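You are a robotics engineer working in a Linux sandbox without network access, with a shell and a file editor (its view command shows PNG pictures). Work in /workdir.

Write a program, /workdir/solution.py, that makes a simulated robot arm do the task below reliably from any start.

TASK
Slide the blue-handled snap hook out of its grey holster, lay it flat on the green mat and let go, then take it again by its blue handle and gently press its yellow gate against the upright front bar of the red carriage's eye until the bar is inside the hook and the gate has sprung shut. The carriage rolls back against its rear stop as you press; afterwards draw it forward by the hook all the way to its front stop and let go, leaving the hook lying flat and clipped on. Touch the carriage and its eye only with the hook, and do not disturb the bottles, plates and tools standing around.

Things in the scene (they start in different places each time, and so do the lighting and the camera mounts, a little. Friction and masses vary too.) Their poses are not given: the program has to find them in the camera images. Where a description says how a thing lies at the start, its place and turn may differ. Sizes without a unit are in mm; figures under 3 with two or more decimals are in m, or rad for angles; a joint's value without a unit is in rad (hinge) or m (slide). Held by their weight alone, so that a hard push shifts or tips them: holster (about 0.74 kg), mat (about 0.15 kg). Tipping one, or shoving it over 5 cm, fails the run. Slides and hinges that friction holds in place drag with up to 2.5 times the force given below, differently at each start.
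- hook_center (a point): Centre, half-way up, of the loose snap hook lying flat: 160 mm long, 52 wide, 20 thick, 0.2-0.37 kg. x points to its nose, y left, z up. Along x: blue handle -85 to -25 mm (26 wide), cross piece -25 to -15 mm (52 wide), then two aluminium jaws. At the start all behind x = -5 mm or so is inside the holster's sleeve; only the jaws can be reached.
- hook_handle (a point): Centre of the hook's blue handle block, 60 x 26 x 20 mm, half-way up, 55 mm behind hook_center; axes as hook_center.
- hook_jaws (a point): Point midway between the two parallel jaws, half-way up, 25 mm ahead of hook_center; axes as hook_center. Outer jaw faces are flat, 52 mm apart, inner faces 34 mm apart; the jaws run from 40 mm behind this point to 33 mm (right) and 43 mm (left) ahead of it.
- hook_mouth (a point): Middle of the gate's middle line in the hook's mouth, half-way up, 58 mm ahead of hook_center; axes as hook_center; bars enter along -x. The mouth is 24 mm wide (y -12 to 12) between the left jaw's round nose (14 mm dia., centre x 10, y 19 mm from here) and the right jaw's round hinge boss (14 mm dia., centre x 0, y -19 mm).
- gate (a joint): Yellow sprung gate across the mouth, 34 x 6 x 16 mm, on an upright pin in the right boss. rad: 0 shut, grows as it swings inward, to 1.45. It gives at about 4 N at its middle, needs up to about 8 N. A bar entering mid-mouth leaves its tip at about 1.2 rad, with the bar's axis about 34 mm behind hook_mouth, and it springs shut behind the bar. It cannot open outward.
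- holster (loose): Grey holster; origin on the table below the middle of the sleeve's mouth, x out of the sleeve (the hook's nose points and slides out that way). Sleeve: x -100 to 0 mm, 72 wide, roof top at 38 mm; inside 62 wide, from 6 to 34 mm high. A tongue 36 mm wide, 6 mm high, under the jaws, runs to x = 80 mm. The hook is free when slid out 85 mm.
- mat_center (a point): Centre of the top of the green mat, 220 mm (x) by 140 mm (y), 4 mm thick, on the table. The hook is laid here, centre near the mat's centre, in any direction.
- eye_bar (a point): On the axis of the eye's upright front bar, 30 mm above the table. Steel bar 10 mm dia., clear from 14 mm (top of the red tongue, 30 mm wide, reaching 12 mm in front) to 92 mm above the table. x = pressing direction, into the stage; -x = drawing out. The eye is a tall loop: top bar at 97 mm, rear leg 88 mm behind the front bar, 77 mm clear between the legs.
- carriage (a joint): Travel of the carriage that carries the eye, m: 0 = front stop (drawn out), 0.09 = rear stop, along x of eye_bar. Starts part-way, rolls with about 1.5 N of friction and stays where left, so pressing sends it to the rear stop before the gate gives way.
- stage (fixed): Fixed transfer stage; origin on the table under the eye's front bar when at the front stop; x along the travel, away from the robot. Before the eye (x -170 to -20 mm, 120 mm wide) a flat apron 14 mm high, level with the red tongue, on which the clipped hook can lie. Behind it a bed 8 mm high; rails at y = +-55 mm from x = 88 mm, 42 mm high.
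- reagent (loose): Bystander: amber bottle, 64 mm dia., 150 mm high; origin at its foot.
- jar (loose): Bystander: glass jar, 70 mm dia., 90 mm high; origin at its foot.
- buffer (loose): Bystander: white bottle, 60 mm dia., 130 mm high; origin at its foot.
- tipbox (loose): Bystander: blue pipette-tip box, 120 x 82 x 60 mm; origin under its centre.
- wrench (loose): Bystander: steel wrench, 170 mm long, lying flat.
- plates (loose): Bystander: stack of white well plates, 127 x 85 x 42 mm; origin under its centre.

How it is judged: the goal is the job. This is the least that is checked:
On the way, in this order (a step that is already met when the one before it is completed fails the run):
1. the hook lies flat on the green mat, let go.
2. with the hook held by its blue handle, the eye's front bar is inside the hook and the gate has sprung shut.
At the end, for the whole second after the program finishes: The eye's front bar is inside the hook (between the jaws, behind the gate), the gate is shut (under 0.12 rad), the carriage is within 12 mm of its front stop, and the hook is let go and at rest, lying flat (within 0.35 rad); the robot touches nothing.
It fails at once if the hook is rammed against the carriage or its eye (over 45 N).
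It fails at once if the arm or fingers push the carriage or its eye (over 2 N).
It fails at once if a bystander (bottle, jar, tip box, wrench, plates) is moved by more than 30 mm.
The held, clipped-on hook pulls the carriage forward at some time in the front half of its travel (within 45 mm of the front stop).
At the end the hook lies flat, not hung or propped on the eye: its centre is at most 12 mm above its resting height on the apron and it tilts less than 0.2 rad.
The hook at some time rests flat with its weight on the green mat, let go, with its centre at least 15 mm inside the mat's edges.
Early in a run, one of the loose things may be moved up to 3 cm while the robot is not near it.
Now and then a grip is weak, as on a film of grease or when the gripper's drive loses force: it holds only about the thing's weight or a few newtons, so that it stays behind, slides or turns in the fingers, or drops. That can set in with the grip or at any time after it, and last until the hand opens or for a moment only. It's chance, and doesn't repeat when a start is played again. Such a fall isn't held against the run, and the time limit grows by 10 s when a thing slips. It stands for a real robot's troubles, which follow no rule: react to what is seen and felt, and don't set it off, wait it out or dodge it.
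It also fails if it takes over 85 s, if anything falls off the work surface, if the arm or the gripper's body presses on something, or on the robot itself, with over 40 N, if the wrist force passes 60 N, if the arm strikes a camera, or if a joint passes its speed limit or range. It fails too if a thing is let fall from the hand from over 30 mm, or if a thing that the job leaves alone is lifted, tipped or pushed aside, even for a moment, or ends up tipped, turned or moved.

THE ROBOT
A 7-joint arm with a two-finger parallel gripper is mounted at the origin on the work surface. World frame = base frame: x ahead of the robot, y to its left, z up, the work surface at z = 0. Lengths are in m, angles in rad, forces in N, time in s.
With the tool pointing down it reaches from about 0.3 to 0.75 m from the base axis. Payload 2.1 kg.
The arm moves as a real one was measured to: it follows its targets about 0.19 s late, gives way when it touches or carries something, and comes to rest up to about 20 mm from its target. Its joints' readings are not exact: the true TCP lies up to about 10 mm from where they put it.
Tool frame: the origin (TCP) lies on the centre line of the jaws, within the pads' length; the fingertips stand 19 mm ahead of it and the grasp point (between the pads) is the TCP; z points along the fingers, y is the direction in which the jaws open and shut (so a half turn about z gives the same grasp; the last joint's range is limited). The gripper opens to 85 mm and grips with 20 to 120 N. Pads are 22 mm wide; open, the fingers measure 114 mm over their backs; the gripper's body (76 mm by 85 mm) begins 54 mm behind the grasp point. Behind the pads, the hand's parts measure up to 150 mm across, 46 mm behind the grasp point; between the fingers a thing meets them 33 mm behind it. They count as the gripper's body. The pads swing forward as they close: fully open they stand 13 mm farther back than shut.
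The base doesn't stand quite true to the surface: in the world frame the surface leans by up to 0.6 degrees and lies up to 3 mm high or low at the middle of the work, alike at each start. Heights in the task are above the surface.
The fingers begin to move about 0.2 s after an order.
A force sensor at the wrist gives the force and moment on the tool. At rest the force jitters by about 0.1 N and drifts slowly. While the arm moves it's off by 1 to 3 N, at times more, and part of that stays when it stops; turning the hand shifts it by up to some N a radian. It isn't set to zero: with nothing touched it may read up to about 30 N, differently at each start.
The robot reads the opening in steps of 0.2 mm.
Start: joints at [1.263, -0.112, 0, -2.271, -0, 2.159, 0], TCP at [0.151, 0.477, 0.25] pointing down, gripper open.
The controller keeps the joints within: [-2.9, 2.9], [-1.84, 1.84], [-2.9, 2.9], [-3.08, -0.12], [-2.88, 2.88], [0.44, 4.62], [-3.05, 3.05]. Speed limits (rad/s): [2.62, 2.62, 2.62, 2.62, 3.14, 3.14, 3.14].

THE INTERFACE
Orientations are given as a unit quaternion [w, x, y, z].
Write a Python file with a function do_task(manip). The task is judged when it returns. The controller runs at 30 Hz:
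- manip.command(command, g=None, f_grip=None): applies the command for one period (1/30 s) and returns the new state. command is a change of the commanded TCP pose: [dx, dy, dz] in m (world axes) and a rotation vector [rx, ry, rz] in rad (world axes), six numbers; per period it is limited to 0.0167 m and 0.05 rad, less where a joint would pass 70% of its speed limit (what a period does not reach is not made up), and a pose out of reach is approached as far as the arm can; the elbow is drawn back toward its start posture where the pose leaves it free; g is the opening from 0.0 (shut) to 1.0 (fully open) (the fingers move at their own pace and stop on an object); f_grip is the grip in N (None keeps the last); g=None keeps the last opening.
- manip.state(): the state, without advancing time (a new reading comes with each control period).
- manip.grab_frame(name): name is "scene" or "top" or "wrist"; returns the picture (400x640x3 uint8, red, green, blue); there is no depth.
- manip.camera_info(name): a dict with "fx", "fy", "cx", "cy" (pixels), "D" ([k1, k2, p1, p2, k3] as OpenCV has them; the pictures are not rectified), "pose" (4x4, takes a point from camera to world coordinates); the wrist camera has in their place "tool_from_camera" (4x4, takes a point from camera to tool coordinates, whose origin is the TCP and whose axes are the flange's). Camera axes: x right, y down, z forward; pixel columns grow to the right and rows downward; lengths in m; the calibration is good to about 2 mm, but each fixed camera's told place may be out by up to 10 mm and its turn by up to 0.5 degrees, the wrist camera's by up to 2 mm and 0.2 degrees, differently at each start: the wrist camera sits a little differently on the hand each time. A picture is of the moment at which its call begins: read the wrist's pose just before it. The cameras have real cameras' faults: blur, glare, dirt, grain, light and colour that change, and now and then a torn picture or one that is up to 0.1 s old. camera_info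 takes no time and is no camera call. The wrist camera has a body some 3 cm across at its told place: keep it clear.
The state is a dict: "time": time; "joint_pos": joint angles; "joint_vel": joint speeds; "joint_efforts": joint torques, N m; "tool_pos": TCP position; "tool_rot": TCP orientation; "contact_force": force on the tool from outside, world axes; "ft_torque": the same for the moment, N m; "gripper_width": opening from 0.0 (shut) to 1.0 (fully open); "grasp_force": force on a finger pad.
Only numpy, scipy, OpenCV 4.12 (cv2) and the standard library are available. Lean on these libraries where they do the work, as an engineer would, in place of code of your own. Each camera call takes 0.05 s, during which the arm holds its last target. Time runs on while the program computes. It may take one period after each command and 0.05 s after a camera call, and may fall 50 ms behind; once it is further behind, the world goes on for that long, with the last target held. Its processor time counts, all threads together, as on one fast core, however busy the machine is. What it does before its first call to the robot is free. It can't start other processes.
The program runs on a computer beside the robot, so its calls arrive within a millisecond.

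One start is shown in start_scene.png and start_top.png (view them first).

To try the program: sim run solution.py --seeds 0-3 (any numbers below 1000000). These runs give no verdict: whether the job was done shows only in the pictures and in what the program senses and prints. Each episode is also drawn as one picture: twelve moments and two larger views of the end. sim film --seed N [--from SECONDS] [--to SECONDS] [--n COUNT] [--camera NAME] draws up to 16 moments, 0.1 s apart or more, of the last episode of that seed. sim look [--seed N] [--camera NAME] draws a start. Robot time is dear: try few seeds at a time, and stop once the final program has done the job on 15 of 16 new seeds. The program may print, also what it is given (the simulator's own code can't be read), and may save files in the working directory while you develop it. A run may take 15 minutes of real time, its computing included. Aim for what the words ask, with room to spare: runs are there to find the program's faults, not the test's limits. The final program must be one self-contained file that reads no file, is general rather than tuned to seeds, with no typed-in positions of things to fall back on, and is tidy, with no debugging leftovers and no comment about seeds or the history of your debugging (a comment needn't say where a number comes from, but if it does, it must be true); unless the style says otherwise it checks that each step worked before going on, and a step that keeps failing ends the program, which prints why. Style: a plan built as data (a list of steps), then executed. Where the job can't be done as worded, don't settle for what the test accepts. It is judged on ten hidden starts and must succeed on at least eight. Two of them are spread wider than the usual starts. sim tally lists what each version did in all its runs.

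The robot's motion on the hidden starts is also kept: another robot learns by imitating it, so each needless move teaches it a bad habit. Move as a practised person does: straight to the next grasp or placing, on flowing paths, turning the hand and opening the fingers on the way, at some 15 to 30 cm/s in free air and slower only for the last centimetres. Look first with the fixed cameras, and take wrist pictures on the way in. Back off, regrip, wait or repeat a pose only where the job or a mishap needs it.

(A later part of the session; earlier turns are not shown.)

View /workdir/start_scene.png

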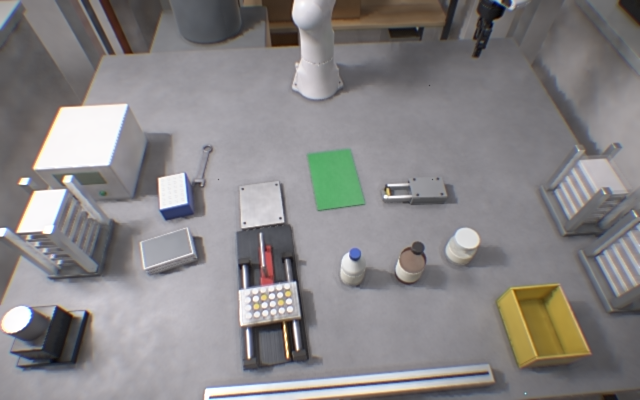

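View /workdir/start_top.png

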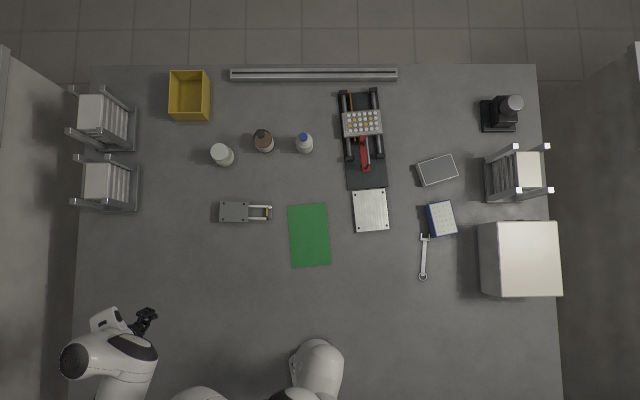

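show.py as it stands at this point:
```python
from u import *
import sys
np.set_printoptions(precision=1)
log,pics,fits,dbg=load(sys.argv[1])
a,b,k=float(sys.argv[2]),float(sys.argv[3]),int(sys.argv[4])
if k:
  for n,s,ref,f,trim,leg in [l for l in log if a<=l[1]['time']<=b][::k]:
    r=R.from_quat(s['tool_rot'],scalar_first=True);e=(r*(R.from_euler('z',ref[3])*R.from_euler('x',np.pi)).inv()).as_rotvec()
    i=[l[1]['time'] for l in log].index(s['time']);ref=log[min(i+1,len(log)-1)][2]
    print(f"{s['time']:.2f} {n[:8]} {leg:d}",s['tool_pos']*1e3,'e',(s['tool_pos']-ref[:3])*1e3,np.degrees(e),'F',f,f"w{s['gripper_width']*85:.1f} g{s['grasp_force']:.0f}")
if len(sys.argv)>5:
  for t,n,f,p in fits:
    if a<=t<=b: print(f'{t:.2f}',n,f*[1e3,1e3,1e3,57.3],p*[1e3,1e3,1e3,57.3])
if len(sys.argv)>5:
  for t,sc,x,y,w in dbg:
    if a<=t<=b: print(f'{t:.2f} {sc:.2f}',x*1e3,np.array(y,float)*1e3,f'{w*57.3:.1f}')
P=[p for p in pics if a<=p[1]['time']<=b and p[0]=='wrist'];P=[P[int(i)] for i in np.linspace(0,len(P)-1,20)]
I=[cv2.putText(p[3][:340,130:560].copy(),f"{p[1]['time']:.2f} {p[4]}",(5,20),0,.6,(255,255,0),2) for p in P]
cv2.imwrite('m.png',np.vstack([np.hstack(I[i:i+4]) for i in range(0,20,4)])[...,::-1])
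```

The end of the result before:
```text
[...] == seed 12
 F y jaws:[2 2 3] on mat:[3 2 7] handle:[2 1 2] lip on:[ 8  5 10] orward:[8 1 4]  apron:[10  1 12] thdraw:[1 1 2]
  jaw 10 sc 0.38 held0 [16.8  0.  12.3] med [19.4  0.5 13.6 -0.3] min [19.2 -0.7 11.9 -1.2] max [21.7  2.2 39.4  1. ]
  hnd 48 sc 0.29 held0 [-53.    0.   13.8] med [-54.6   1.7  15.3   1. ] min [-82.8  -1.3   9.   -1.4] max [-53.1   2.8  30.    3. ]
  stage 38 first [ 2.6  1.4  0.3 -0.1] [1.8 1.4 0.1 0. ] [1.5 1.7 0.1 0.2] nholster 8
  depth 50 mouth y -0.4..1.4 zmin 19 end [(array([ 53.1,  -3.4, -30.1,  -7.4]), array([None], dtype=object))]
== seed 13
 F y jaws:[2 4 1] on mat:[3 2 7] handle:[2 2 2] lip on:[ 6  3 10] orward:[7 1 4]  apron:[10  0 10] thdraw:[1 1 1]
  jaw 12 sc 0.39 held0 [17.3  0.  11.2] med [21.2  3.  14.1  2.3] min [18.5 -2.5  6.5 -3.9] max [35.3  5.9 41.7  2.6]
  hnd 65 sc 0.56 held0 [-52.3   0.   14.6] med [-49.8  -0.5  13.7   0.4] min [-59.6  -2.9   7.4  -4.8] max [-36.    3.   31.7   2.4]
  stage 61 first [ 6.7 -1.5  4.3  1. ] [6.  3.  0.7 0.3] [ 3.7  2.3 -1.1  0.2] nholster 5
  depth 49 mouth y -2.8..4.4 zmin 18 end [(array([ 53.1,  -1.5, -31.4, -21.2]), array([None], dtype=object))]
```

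```bash
cd /workdir; python3 show.py 13 22.5 33 7; cp m.png m2.png;python3 show.py 11 18 39 7
```

View /workdir/m.png

View /workdir/m2.png

```text
22.52 clip on 0 [ 542.9 -232.2   53.6] e [-2.1  1.  -1.1] [0.1 0.3 0.5] F [-3.4  1.2  0.2] w22.9 g92
22.80 clip on 0 [ 557.7 -238.    54.6] e [-2.7  1.6 -0.5] [0.1 0.1 0.1] F [-3.1  1.3 -0.4] w22.9 g92
23.13 clip on 0 [ 571.1 -244.4   55.6] e [-1.3  0.7  0.1] [ 0.3  0.2 -0. ] F [-3.3  1.5 -0.2] w22.9 g92
23.42 clip on 0 [ 577.3 -248.2   55.2] e [-3.8  0.3 -0.3] [ 0.4  0.4 -0.4] F [-6.1  0.1  0. ] w24.5 g47
23.70 clip on 0 [ 590.8 -252.7   57.6] e [ 0.9 -0.8  2. ] [ 0.2 -0.3 -0.3] F [-4.9 -0.5  1.5] w26.3 g4
23.98 clip on 0 [ 599.3 -258.    57.1] e [ 0.8 -2.6  1.4] [ 0.1 -0.3 -0.4] F [-4.9 -2.   1.5] w26.3 g5
24.27 clip on 0 [ 610.8 -263.2   57.5] e [ 3.7 -4.   1.6] [-0.3 -0.7 -0.3] F [-2.6 -3.2  1.2] w26.3 g1
24.65 clip on 0 [ 625.5 -261.    61.3] e [6.8 3.3 5. ] [ 0.1 -0.7  0.4] F [-0.7  0.6  3. ] w26.3 g0
24.88 clip on 0 [ 625.  -265.3   57.1] e [2.9 0.3 0.7] [ 0.1 -0.4  0.1] F [-0.6  0.4  3.2] w26.3 g0
25.12 clip on 0 [ 624.6 -266.3   56.1] e [ 0.1 -0.4 -0.1] [ 0.  -0.1  0. ] F [-0.8  0.8  3.1] w26.3 g0
25.35 clip on 0 [ 624.4 -266.1   55.8] e [ 1.7 -0.9 -0.5] [-0.  0.  0.] F [-0.4  0.7  3.5] w26.3 g0
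25.58 clip on 0 [ 618.8 -264.8   55.2] e [ 6.3 -3.3 -1.1] [ 0.2  0.4 -0.1] F [1.5 0.4 4.8] w26.3 g1
25.82 clip on 0 [ 604.9 -260.6   54.5] e [ 3.4 -3.2 -1.7] [ 0.1  0.5 -0.2] F [1.1 0.8 5.1] w26.3 g1
26.05 clip on 0 [ 589.1 -253.8   53.7] e [-1.5 -0.4 -2.5] [ 0.2  0.6 -0.1] F [0.1 0.7 3.6] w26.3 g0
26.28 clip on 1 [ 576.6 -248.1   53.5] e [-3.   1.2 -2.7] [ 0.2  0.5 -0.1] F [-0.2  0.5  2.8] w26.3 g0
26.52 clip on 1 [ 567.6 -244.9   54.1] e [-1.5  0.6 -1.8] [ 0.1  0.2 -0.1] F [-0.6  0.7  3.5] w26.3 g0
26.75 clip on 0 [ 562.4 -242.9   49. ] e [-3.5  1.5 -1.1] [ 0.   0.1 -0.1] F [-0.4  0.4  2.8] w26.3 g0
26.98 clip on 0 [ 561.7 -242.2   47.4] e [-4.2  2.1  3.7] [ 0.  0. -0.] F [-0.5  0.8  3.1] w26.3 g0
27.22 clip on 0 [ 561.8 -242.5   43.8] e [-4.1  1.9  4.7] [-0.  -0.1 -0. ] F [-0.7  0.7  3.7] w26.3 g0
27.45 clip on 0 [ 562.2 -242.7   39. ] e [-3.8  1.7  4.2] [-0.1 -0.1  0. ] F [-0.6  0.8  4.8] w26.3 g5
27.68 clip on 0 [ 562.7 -242.    38.5] e [-3.3  2.3  4.6] [-0.1 -0.1  0.1] F [-3.8  0.8  8.9] w34.6 g1
27.92 clip on 0 [ 565.5 -239.8   35.6] e [-0.4  4.6  1.6] [ 0.1 -0.1  0.2] F [-0.8  1.5  5.3] w56.0 g0
28.15 clip on 0 [ 570.1 -247.4   41.9] e [ 4.6 -3.4 -6. ] [-0.3 -0.8 -0.2] F [-0.6  0.6  1.8] w56.0 g0
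28.38 clip on 0 [ 571.7 -247.8   72. ] e [  7.5  -4.7 -10.3] [-0.1 -0.6 -0.1] F [-0.4 -0.   2.1] w56.0 g0
28.62 clip on 0 [ 570.1 -245.4  119. ] e [ 7.1 -3.1  3.4] [ 0.  -0.5  0.1] F [-0.6  1.3  4.4] w56.0 g0
28.85 clip on 0 [ 565.6 -243.5  131.9] e [ 2.9 -1.5  7.4] [ 0.  -0.4  0.2] F [-0.5  0.5  3.6] w56.0 g0
29.18 take by  1 [ 558.6 -240.8  125.1] e [-5.1  1.7 -0.5] [0.3 0.5 0.2] F [ 0.   0.  -0.6] w56.0 g0
29.52 take by  3 [ 577.6 -248.2  112. ] e [-6.3  2.5  3.2] [ 0.1  0.4 -0.3] F [-0.6  0.   0. ] w56.0 g0
29.85 take by  4 [ 606.3 -260.4   63.5] e [-2.5 -0.1 -4.5] [0.  0.6 0.1] F [ 0.2 -0.1 -0.1] w56.0 g0
30.18 take by  4 [ 611.8 -261.5   43.2] e [ 2.6 -1.9 -2.9] [-0.1  0.3 -0. ] F [-0.  -0.1 -1.2] w56.0 g0
30.52 take by  4 [ 613.5 -259.4   40. ] e [ 4.6 -1.2  3. ] [-0.1  0.  -0.1] F [ 0.2  0.1 -0.3] w56.0 g0
30.75 take by  4 [ 611.  -257.7   35.4] e [ 2.4  1.  -1.4] [-0.2  0.1 -0.3] F [-0.  -0.1  0.2] w56.0 g0
30.98 take by  4 [ 610.4 -258.4   34.9] e [ 1.8  0.4 -1.9] [-0.2  0.1 -0.1] F [0.  0.1 0.1] w27.9 g0
31.27 clip on 0 [ 610.3 -259.3   35.4] e [ 1.6 -0.6 -1.4] [-0.2  0.   0.1] F [-0.3  0.4  1.5] w25.0 g39
31.55 clip on 1 [ 610.8 -260.8   38. ] e [ 1.7 -1.6 -3.3] [-0.3 -0.2  0.1] F [-0.2  0.3 -2.1] w25.5 g19
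31.83 clip on 1 [ 609.1 -261.4   53.7] e [ 3.8 -2.4 -1.8] [-0.5 -0.9  0.1] F [ 1.3  0.6 -1.3] w24.5 g21
32.07 clip on 1 [ 592.9 -255.7   61.6] e [ 1.5 -1.8  3.8] [-0.2 -0.3 -0. ] F [-0.1  0.4 -0. ] w0.0 g0
32.30 clip on 1 [ 584.8 -251.6   60.9] e [-0.6  0.4 -0.5] [0.1 0.2 0. ] F [-0.  -0.1  0.7] w0.0 g0
32.53 clip on 1 [ 582.9 -250.8   61.1] e [-2.5  1.1 -0.3] [0.1 0.4 0. ] F [ 0.2  0.  -0.2] w8.3 g0
32.77 clip on 0 [ 583.5 -251.2   63.7] e [-1.9  0.7  2.3] [0.  0.2 0. ] F [-0.1  0.   0.6] w43.0 g0
33.00 clip on 0 [ 583.6 -251.2   64. ] e [-1.8  0.7  1.8] [0.  0.1 0. ] F [0.  0.  0.1] w56.0 g0
18.01 take by  4 [459.2 -17.5  25.1] e [ 2.2 -0.2 -1.7] [ 0.2 -0.   0.4] F [-0.2  0.1  0.1] w56.0 g0
18.24 take by  4 [461.9 -19.5  26.4] e [ 4.9 -2.3 -0.5] [ 0.1 -0.3  0.3] F [-1.6 -1.6  5. ] w27.9 g5
18.52 clip on 0 [462.4 -19.5  27. ] e [ 5.4 -2.3  0.1] [-0.  -0.3  0.3] F [-0.4 -1.2  1.4] w24.1 g89
18.81 clip on 1 [462.5 -18.5  27.5] e [ 4.5 -0.7 -3.9] [-0.  -0.3  0.4] F [-0.1  0.  -2.5] w24.1 g88
19.09 clip on 1 [461.7 -25.5  41.1] e [ 1.6  0.9 -7.6] [-0.2  0.1 -0.7] F [-0.   0.7 -3.6] w24.1 g88
19.38 clip on 2 [457.3 -85.1  57.7] e [1.9 2.5 3.4] [-0.4 -0.2 -1.9] F [ 0.8  1.1 -2.1] w24.1 g88
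19.66 clip on 2 [ 446.5 -152.    62.4] e [-9.9  3.3  4.8] [-0.3 -0.1 -1.1] F [-1.1 -1.4 -3. ] w24.1 g88
19.99 clip on 3 [ 462.9 -197.3   69. ] e [0.4 5.4 8.5] [-0.2 -0.5 -0.1] F [-0.3  0.1 -0.7] w28.9 g0
20.32 clip on 3 [ 474.4 -225.3   59.3] e [-0.6 -2.1 -1.6] [-0.2  0.1 -0.1] F [-0.  -0.4  0.4] w28.9 g0
20.56 clip on 3 [ 479.1 -223.9   57.4] e [0. 0. 0.] [-0.1  0.2  0.2] F [-0.   0.1 -0.6] w28.9 g0
20.79 clip on 0 [ 480.1 -222.8   57.4] e [1.  1.1 0. ] [-0.1  0.2  0.1] F [-0.1  0.2 -0.4] w28.9 g0
21.02 clip on 0 [ 477.3 -222.1   51.8] e [-1.8  1.8 -2.9] [ 0.2  0.7 -0. ] F [-0.4  0.2 -0. ] w28.9 g0
21.26 clip on 0 [ 476.8 -222.6   47.3] e [-2.4  1.3 -2.4] [ 0.4  0.9 -0.1] F [ 0.3 -0.1 -0.1] w28.9 g0
21.49 clip on 0 [ 479.  -223.3   45.1] e [-0.1  0.6  0. ] [ 0.3  0.4 -0.1] F [ 0.  -0.  -0.1] w28.9 g0
21.73 clip on 0 [ 479.7 -223.6   42.2] e [ 0.5  0.3 -0.4] [ 0.2  0.2 -0.1] F [-0.3  0.2 -0.3] w28.9 g0
21.96 clip on 0 [ 480.1 -223.8   41.7] e [ 1.   0.1 -0.8] [ 0.2  0.1 -0.1] F [-0.2  0.4 -0.3] w55.4 g0
22.19 clip on 0 [ 483.4 -225.2   46.2] e [ 4.3 -1.4 -2.7] [ 0.  -0.5 -0.1] F [-0.5 -0.1 -0.8] w56.0 g0
22.43 clip on 0 [ 486.7 -225.1   74.4] e [ 7.3 -1.3 -6.7] [ 0.2 -0.9 -0.1] F [-0.5  0.2 -1.7] w56.0 g0
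22.66 clip on 0 [ 485.  -223.8  116.6] e [ 5.3 -0.   2.5] [ 0.4 -0.9  0.4] F [-0.4 -0.  -0.3] w56.0 g0
22.94 take by  0 [ 481.4 -224.4  129.9] e [ 1.6 -0.7  7.5] [ 0.2 -0.6  0.7] F [0. 0. 0.] w56.0 g0
23.27 take by  1 [ 476.7 -221.9  125.2] e [-3.6  1.   0.8] [0.3 0.1 0.6] F [-0.   0.4 -1.2] w56.0 g0
23.61 take by  1 [ 464.1 -191.7  101.6] e [-4.5 -1.6 -7.8] [ 0.5  1.2 -0.2] F [ 0.2  0.2 -0.9] w56.0 g0
23.89 take by  3 [ 453.8 -150.2   80.8] e [ 0.4  1.  -4.4] [ 0.1  0.5 -0.3] F [-0.6  1.4 -0.7] w56.0 g0
24.18 take by  4 [ 439.9 -125.    63.1] e [-5.6  3.8  3.9] [-0.1  0.   0.2] F [-0.2  2.  -1.6] w56.0 g0
24.46 take by  4 [ 439.4 -124.6   47.7] e [-7.4  1.3  9.4] [-0.2 -0.3  0.1] F [-0.3  1.  -1.3] w56.0 g0
24.74 take by  4 [ 443.6 -125.3   31.2] e [-4.2 -1.2 -0.6] [-0.2  0.1 -0. ] F [-1.   0.3 -1.6] w56.0 g0
24.98 take by  4 [ 448.2 -124.3   30.1] e [ 0.3 -2.  -1.4] [-0.2 -0.   0.2] F [ 0.1  0.1 -0.1] w56.0 g0
25.21 take by  4 [ 448.8 -123.1   30.2] e [ 0.9 -1.  -1.2] [-0.2 -0.   0.4] F [ 0.4  0.2 -0.2] w42.9 g0
25.44 take by  4 [ 448.9 -123.    30.7] e [ 1.  -0.9 -0.7] [-0.2 -0.1  0.4] F [-2.6 -0.1  1.7] w23.2 g92
25.82 clip on 0 [ 449.1 -123.1   31.3] e [ 1.1 -0.9 -2.4] [-0.2 -0.1  0.3] F [-0.7 -0.   0.7] w23.2 g92
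26.06 clip on 0 [ 449.1 -123.2   33.5] e [ 0.9 -0.8 -6. ] [-0.2 -0.   0.3] F [-1.   0.2 -2.8] w23.2 g92
26.29 clip on 0 [ 449.2 -123.3   36.7] e [ 0.1 -0.1  2. ] [-0.2  0.   0. ] F [-1.5 -0.  -2.1] w23.2 g92
26.52 clip on 0 [ 449.  -123.2   36.3] e [-0.2 -0.   2.2] [-0.2  0.1 -0. ] F [-1.4  0.2 -2.3] w23.2 g92
26.76 clip on 0 [ 446.4 -122.4   31.3] e [-2.7  0.8  1.1] [ 0.   0.5 -0.1] F [-0.  -0.  -1.9] w23.2 g92
26.99 clip on 0 [ 448.7 -122.9   30.7] e [-0.4  0.3  5.1] [-0.1 -0.  -0.2] F [-0.7  0.5  2.7] w23.2 g93
27.23 clip on 0 [ 448.9 -123.    30.3] e [-0.3  0.3  6.6] [-0.1 -0.1 -0.2] F [-1.9  0.6  6.4] w26.9 g0
27.46 clip on 0 [ 447.7 -122.4   21.5] e [-1.5  0.8 -2.2] [ 0.   0.1 -0.3] F [-0.1  0.2 -0.1] w56.0 g2
27.69 clip on 0 [ 454.6 -124.4   27.9] e [ 5.5 -1.2 -5.7] [-0.2 -0.6 -0.3] F [ 0.5 -0.5 -0.7] w56.0 g0
27.93 clip on 0 [ 456.1 -125.4   58.6] e [ 7.1 -2.3 -8.6] [-0.1 -0.3 -0.4] F [ 0.5  0.2 -0.2] w56.0 g0
28.16 clip on 0 [ 455.  -125.6  104.8] e [ 6.1 -2.6  2.7] [-0.2 -0.3 -0.5] F [-0.4  0.3  0.9] w56.0 g0
28.39 clip on 0 [ 452.1 -124.   129.1] e [ 3.3 -1.   7.2] [-0.2 -0.5 -0.3] F [-0.1  0.4  1.1] w56.0 g0
28.73 take by  1 [ 445.1 -121.6  124.7] e [-3.8  1.3  2.2] [ 0.   0.2 -0.1] F [-0.1  0.1 -0.8] w56.0 g0
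29.01 take by  3 [ 445.  -121.4  115. ] e [-5.2  2.5  0.4] [ 0.2  0.4 -0. ] F [0.9 0.1 0.2] w56.0 g0
29.29 take by  4 [ 447.7 -122.7   71.8] e [-1.9  3.   7.7] [0.2 0.3 0.3] F [ 0.9  0.3 -0.1] w56.0 g0
29.68 take by  4 [ 447.5 -124.4   35.4] e [-2.1  1.3 -3.7] [0.3 0.3 0.2] F [ 0.  -0.1 -0.7] w56.0 g0
29.91 take by  4 [ 449.4 -124.9   32.6] e [ 0.2 -0.1  2. ] [ 0.2 -0.   0.1] F [0.3 0.2 0.1] w56.0 g0
30.14 take by  4 [ 449.2 -124.3   29.6] e [ 0.4 -1.4  0.1] [0.2 0.  0.2] F [-0.3 -0.3 -0.3] w52.5 g0
30.38 take by  4 [ 449.4 -123.2   29.7] e [ 0.7 -0.3  0.1] [ 0.2 -0.   0.4] F [-0.5 -0.1 -0.5] w23.4 g92
30.66 clip on 0 [ 449.4 -123.2   29.5] e [ 0.6 -0.3 -0.1] [ 0.2 -0.   0.4] F [-0.9 -0.5  1.5] w23.4 g93
30.94 clip on 1 [ 449.7 -123.1   30.9] e [ 1.  -0.3 -7.4] [ 0.1 -0.1  0.3] F [-2.4 -0.3 -2.9] w23.4 g92
31.23 clip on 2 [ 454.6 -131.2   52.6] e [ 5.5  7.9 -5.9] [-0.2 -0.6  0.3] F [-1.5  1.4 -2.1] w25.1 g21
31.51 clip on 2 [ 457.  -184.8   73.3] e [ 3.2 -0.1 11.5] [-0.8 -0.9 -0.4] F [ 0.6 -0.7 -0.4] w0.0 g0
31.74 clip on 2 [ 451.  -199.7   67.9] e [-0.7  0.6 -2.9] [-0.6 -0.2  0.3] F [-0.6 -1.2 -0.1] w0.0 g0
31.98 clip on 2 [ 453.  -201.5   68.7] e [ 1.3 -1.2 -2.1] [-0.3  0.2  0.1] F [-0.3 -0.4 -0.9] w13.3 g0
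32.21 clip on 0 [ 454.7 -203.8   70.8] e [ 3.  -3.5 -0. ] [-0.2  0.1 -0.1] F [-0.2 -0.5  0. ] w48.0 g0
32.44 clip on 0 [ 453.8 -203.3   72. ] e [ 2.  -2.9 -0.7] [-0.1  0.3 -0.1] F [-0.4 -0.6 -0.9] w56.0 g0
32.67 clip on 0 [ 454.5 -202.9   93.8] e [ 1.1 -0.7 -5.5] [ 0.1  0.3 -0. ] F [-0.3 -0.6 -2.3] w56.0 g0
32.91 clip on 0 [ 456.7 -203.8  125.6] e [ 1.9 -0.2  4. ] [ 0.  -0.4 -0.1] F [ 0.1 -0.5 -0.1] w56.0 g0
33.29 take by  1 [ 454.4 -203.   128.5] e [-0.5  0.6  6. ] [ 0.2 -0.2 -0.1] F [-0.  -0.5 -0.9] w56.0 g0
33.62 take by  1 [ 445.9 -189.4  116.3] e [-6.7 -2.9  3.1] [0.7 0.9 0.9] F [-0.3 -1.4  0.2] w56.0 g0
33.96 take by  3 [ 442.1 -155.5   82.7] e [-4.1  1.2 -1.2] [0.5 0.2 0.8] F [-0.3 -0.8 -0.6] w56.0 g0
34.29 take by  4 [ 440.5 -139.    50.2] e [-2.5  3.  -0.2] [0.3 0.1 0.3] F [ 0.2 -0.2 -1.4] w56.0 g0
34.62 take by  4 [ 439.9 -138.8   33. ] e [-3.4  0.9 -0.1] [ 0.1  0.  -0.1] F [-0.6  0.  -0.6] w56.0 g9
34.86 take by  4 [ 441.  -138.9   33.1] e [-3.3 -0.6  3.2] [-0.  -0.1 -0.2] F [-5.1  0.8  7. ] w56.0 g4
35.09 take by  4 [ 441.1 -138.9   33.1] e [-3.7 -0.6  3.2] [-0.  -0.1 -0.2] F [-5.6  0.4  7.2] w56.0 g4
35.33 take by  4 [ 441.1 -138.8   33.1] e [-3.7 -0.5  3.2] [-0.  -0.1 -0.2] F [-6.9  0.3  8.7] w56.0 g5
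35.56 take by  4 [ 441.2 -138.8   33.1] e [-3.6 -0.5  3.2] [-0.  -0.1 -0.2] F [-8.8  0.1 11.1] w56.0 g6
35.79 take by  4 [ 441.3 -138.8   33. ] e [-3.5 -0.5  3.1] [-0.1 -0.1 -0.2] F [-10.6   0.5  13.2] w56.0 g7
36.02 take by  4 [ 441.4 -138.9   33. ] e [-3.4 -0.6  3.1] [-0.1  0.  -0.2] F [-0.9 -0.1  1.2] w56.0 g8
36.26 take by  4 [ 442.2 -139.5   36.1] e [-2.7 -1.2  6.2] [-0.3  0.5  0.3] F [-4.6  5.3  5.6] w23.8 g64
36.54 clip on 0 [ 442.3 -138.3   36.5] e [-2.6  0.   6.6] [-0.3  0.6  0.3] F [-4.2 -1.2  9. ] w22.7 g89
36.83 clip on 0 [ 442.3 -138.3   36.5] e [-1.8  0.   0.1] [-0.2  0.6  0.2] F [-4.4 -1.2  8. ] w22.7 g88
37.11 clip on 2 [ 442.4 -138.5   36.9] e [  0.9  -0.1 -18.9] [-0.1  0.5 -0.3] F [-0.4 -0.9 -7.7] w22.6 g88
37.39 clip on 3 [ 443.3 -144.2   43.2] e [0. 0. 0.] [1.7 2.3 0.3] F [ -0.3  16.3 -17.1] w22.6 g88
37.62 clip on 0 [ 443.2 -145.1   45. ] e [-0.1 -0.9  1.9] [2.7 2.7 1.2] F [ -1.4  17.2 -15.5] w22.6 g89
37.86 clip on 0 [ 441.9 -140.8   36.9] e [-1.4  3.4 -5. ] [-0.5 -0.2  0.3] F [-4.9  3.  -2.4] w22.6 g91
38.09 clip on 0 [ 441.9 -140.8   36.9] e [-1.4  3.4 -0.5] [-0.6 -0.4  0.3] F [-4.3  4.1 -2.6] w22.6 g91
38.33 clip on 0 [ 441.9 -140.8   36.9] e [-1.4  3.4  3.8] [-0.6 -0.4  0.3] F [-4.1  4.4 -2.8] w22.6 g91
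38.56 clip on 0 [ 448.7 -143.3   36.2] e [5.5 0.9 4. ] [-0.8 -1.5 -0.1] F [  3.4   4.  -14. ] w35.8 g1
38.79 clip on 0 [ 461.9 -150.3   33.4] e [18.7 -6.1  1. ] [-1.  -2.4 -0.6] F [  6.2   0.5 -10. ] w56.0 g0
```

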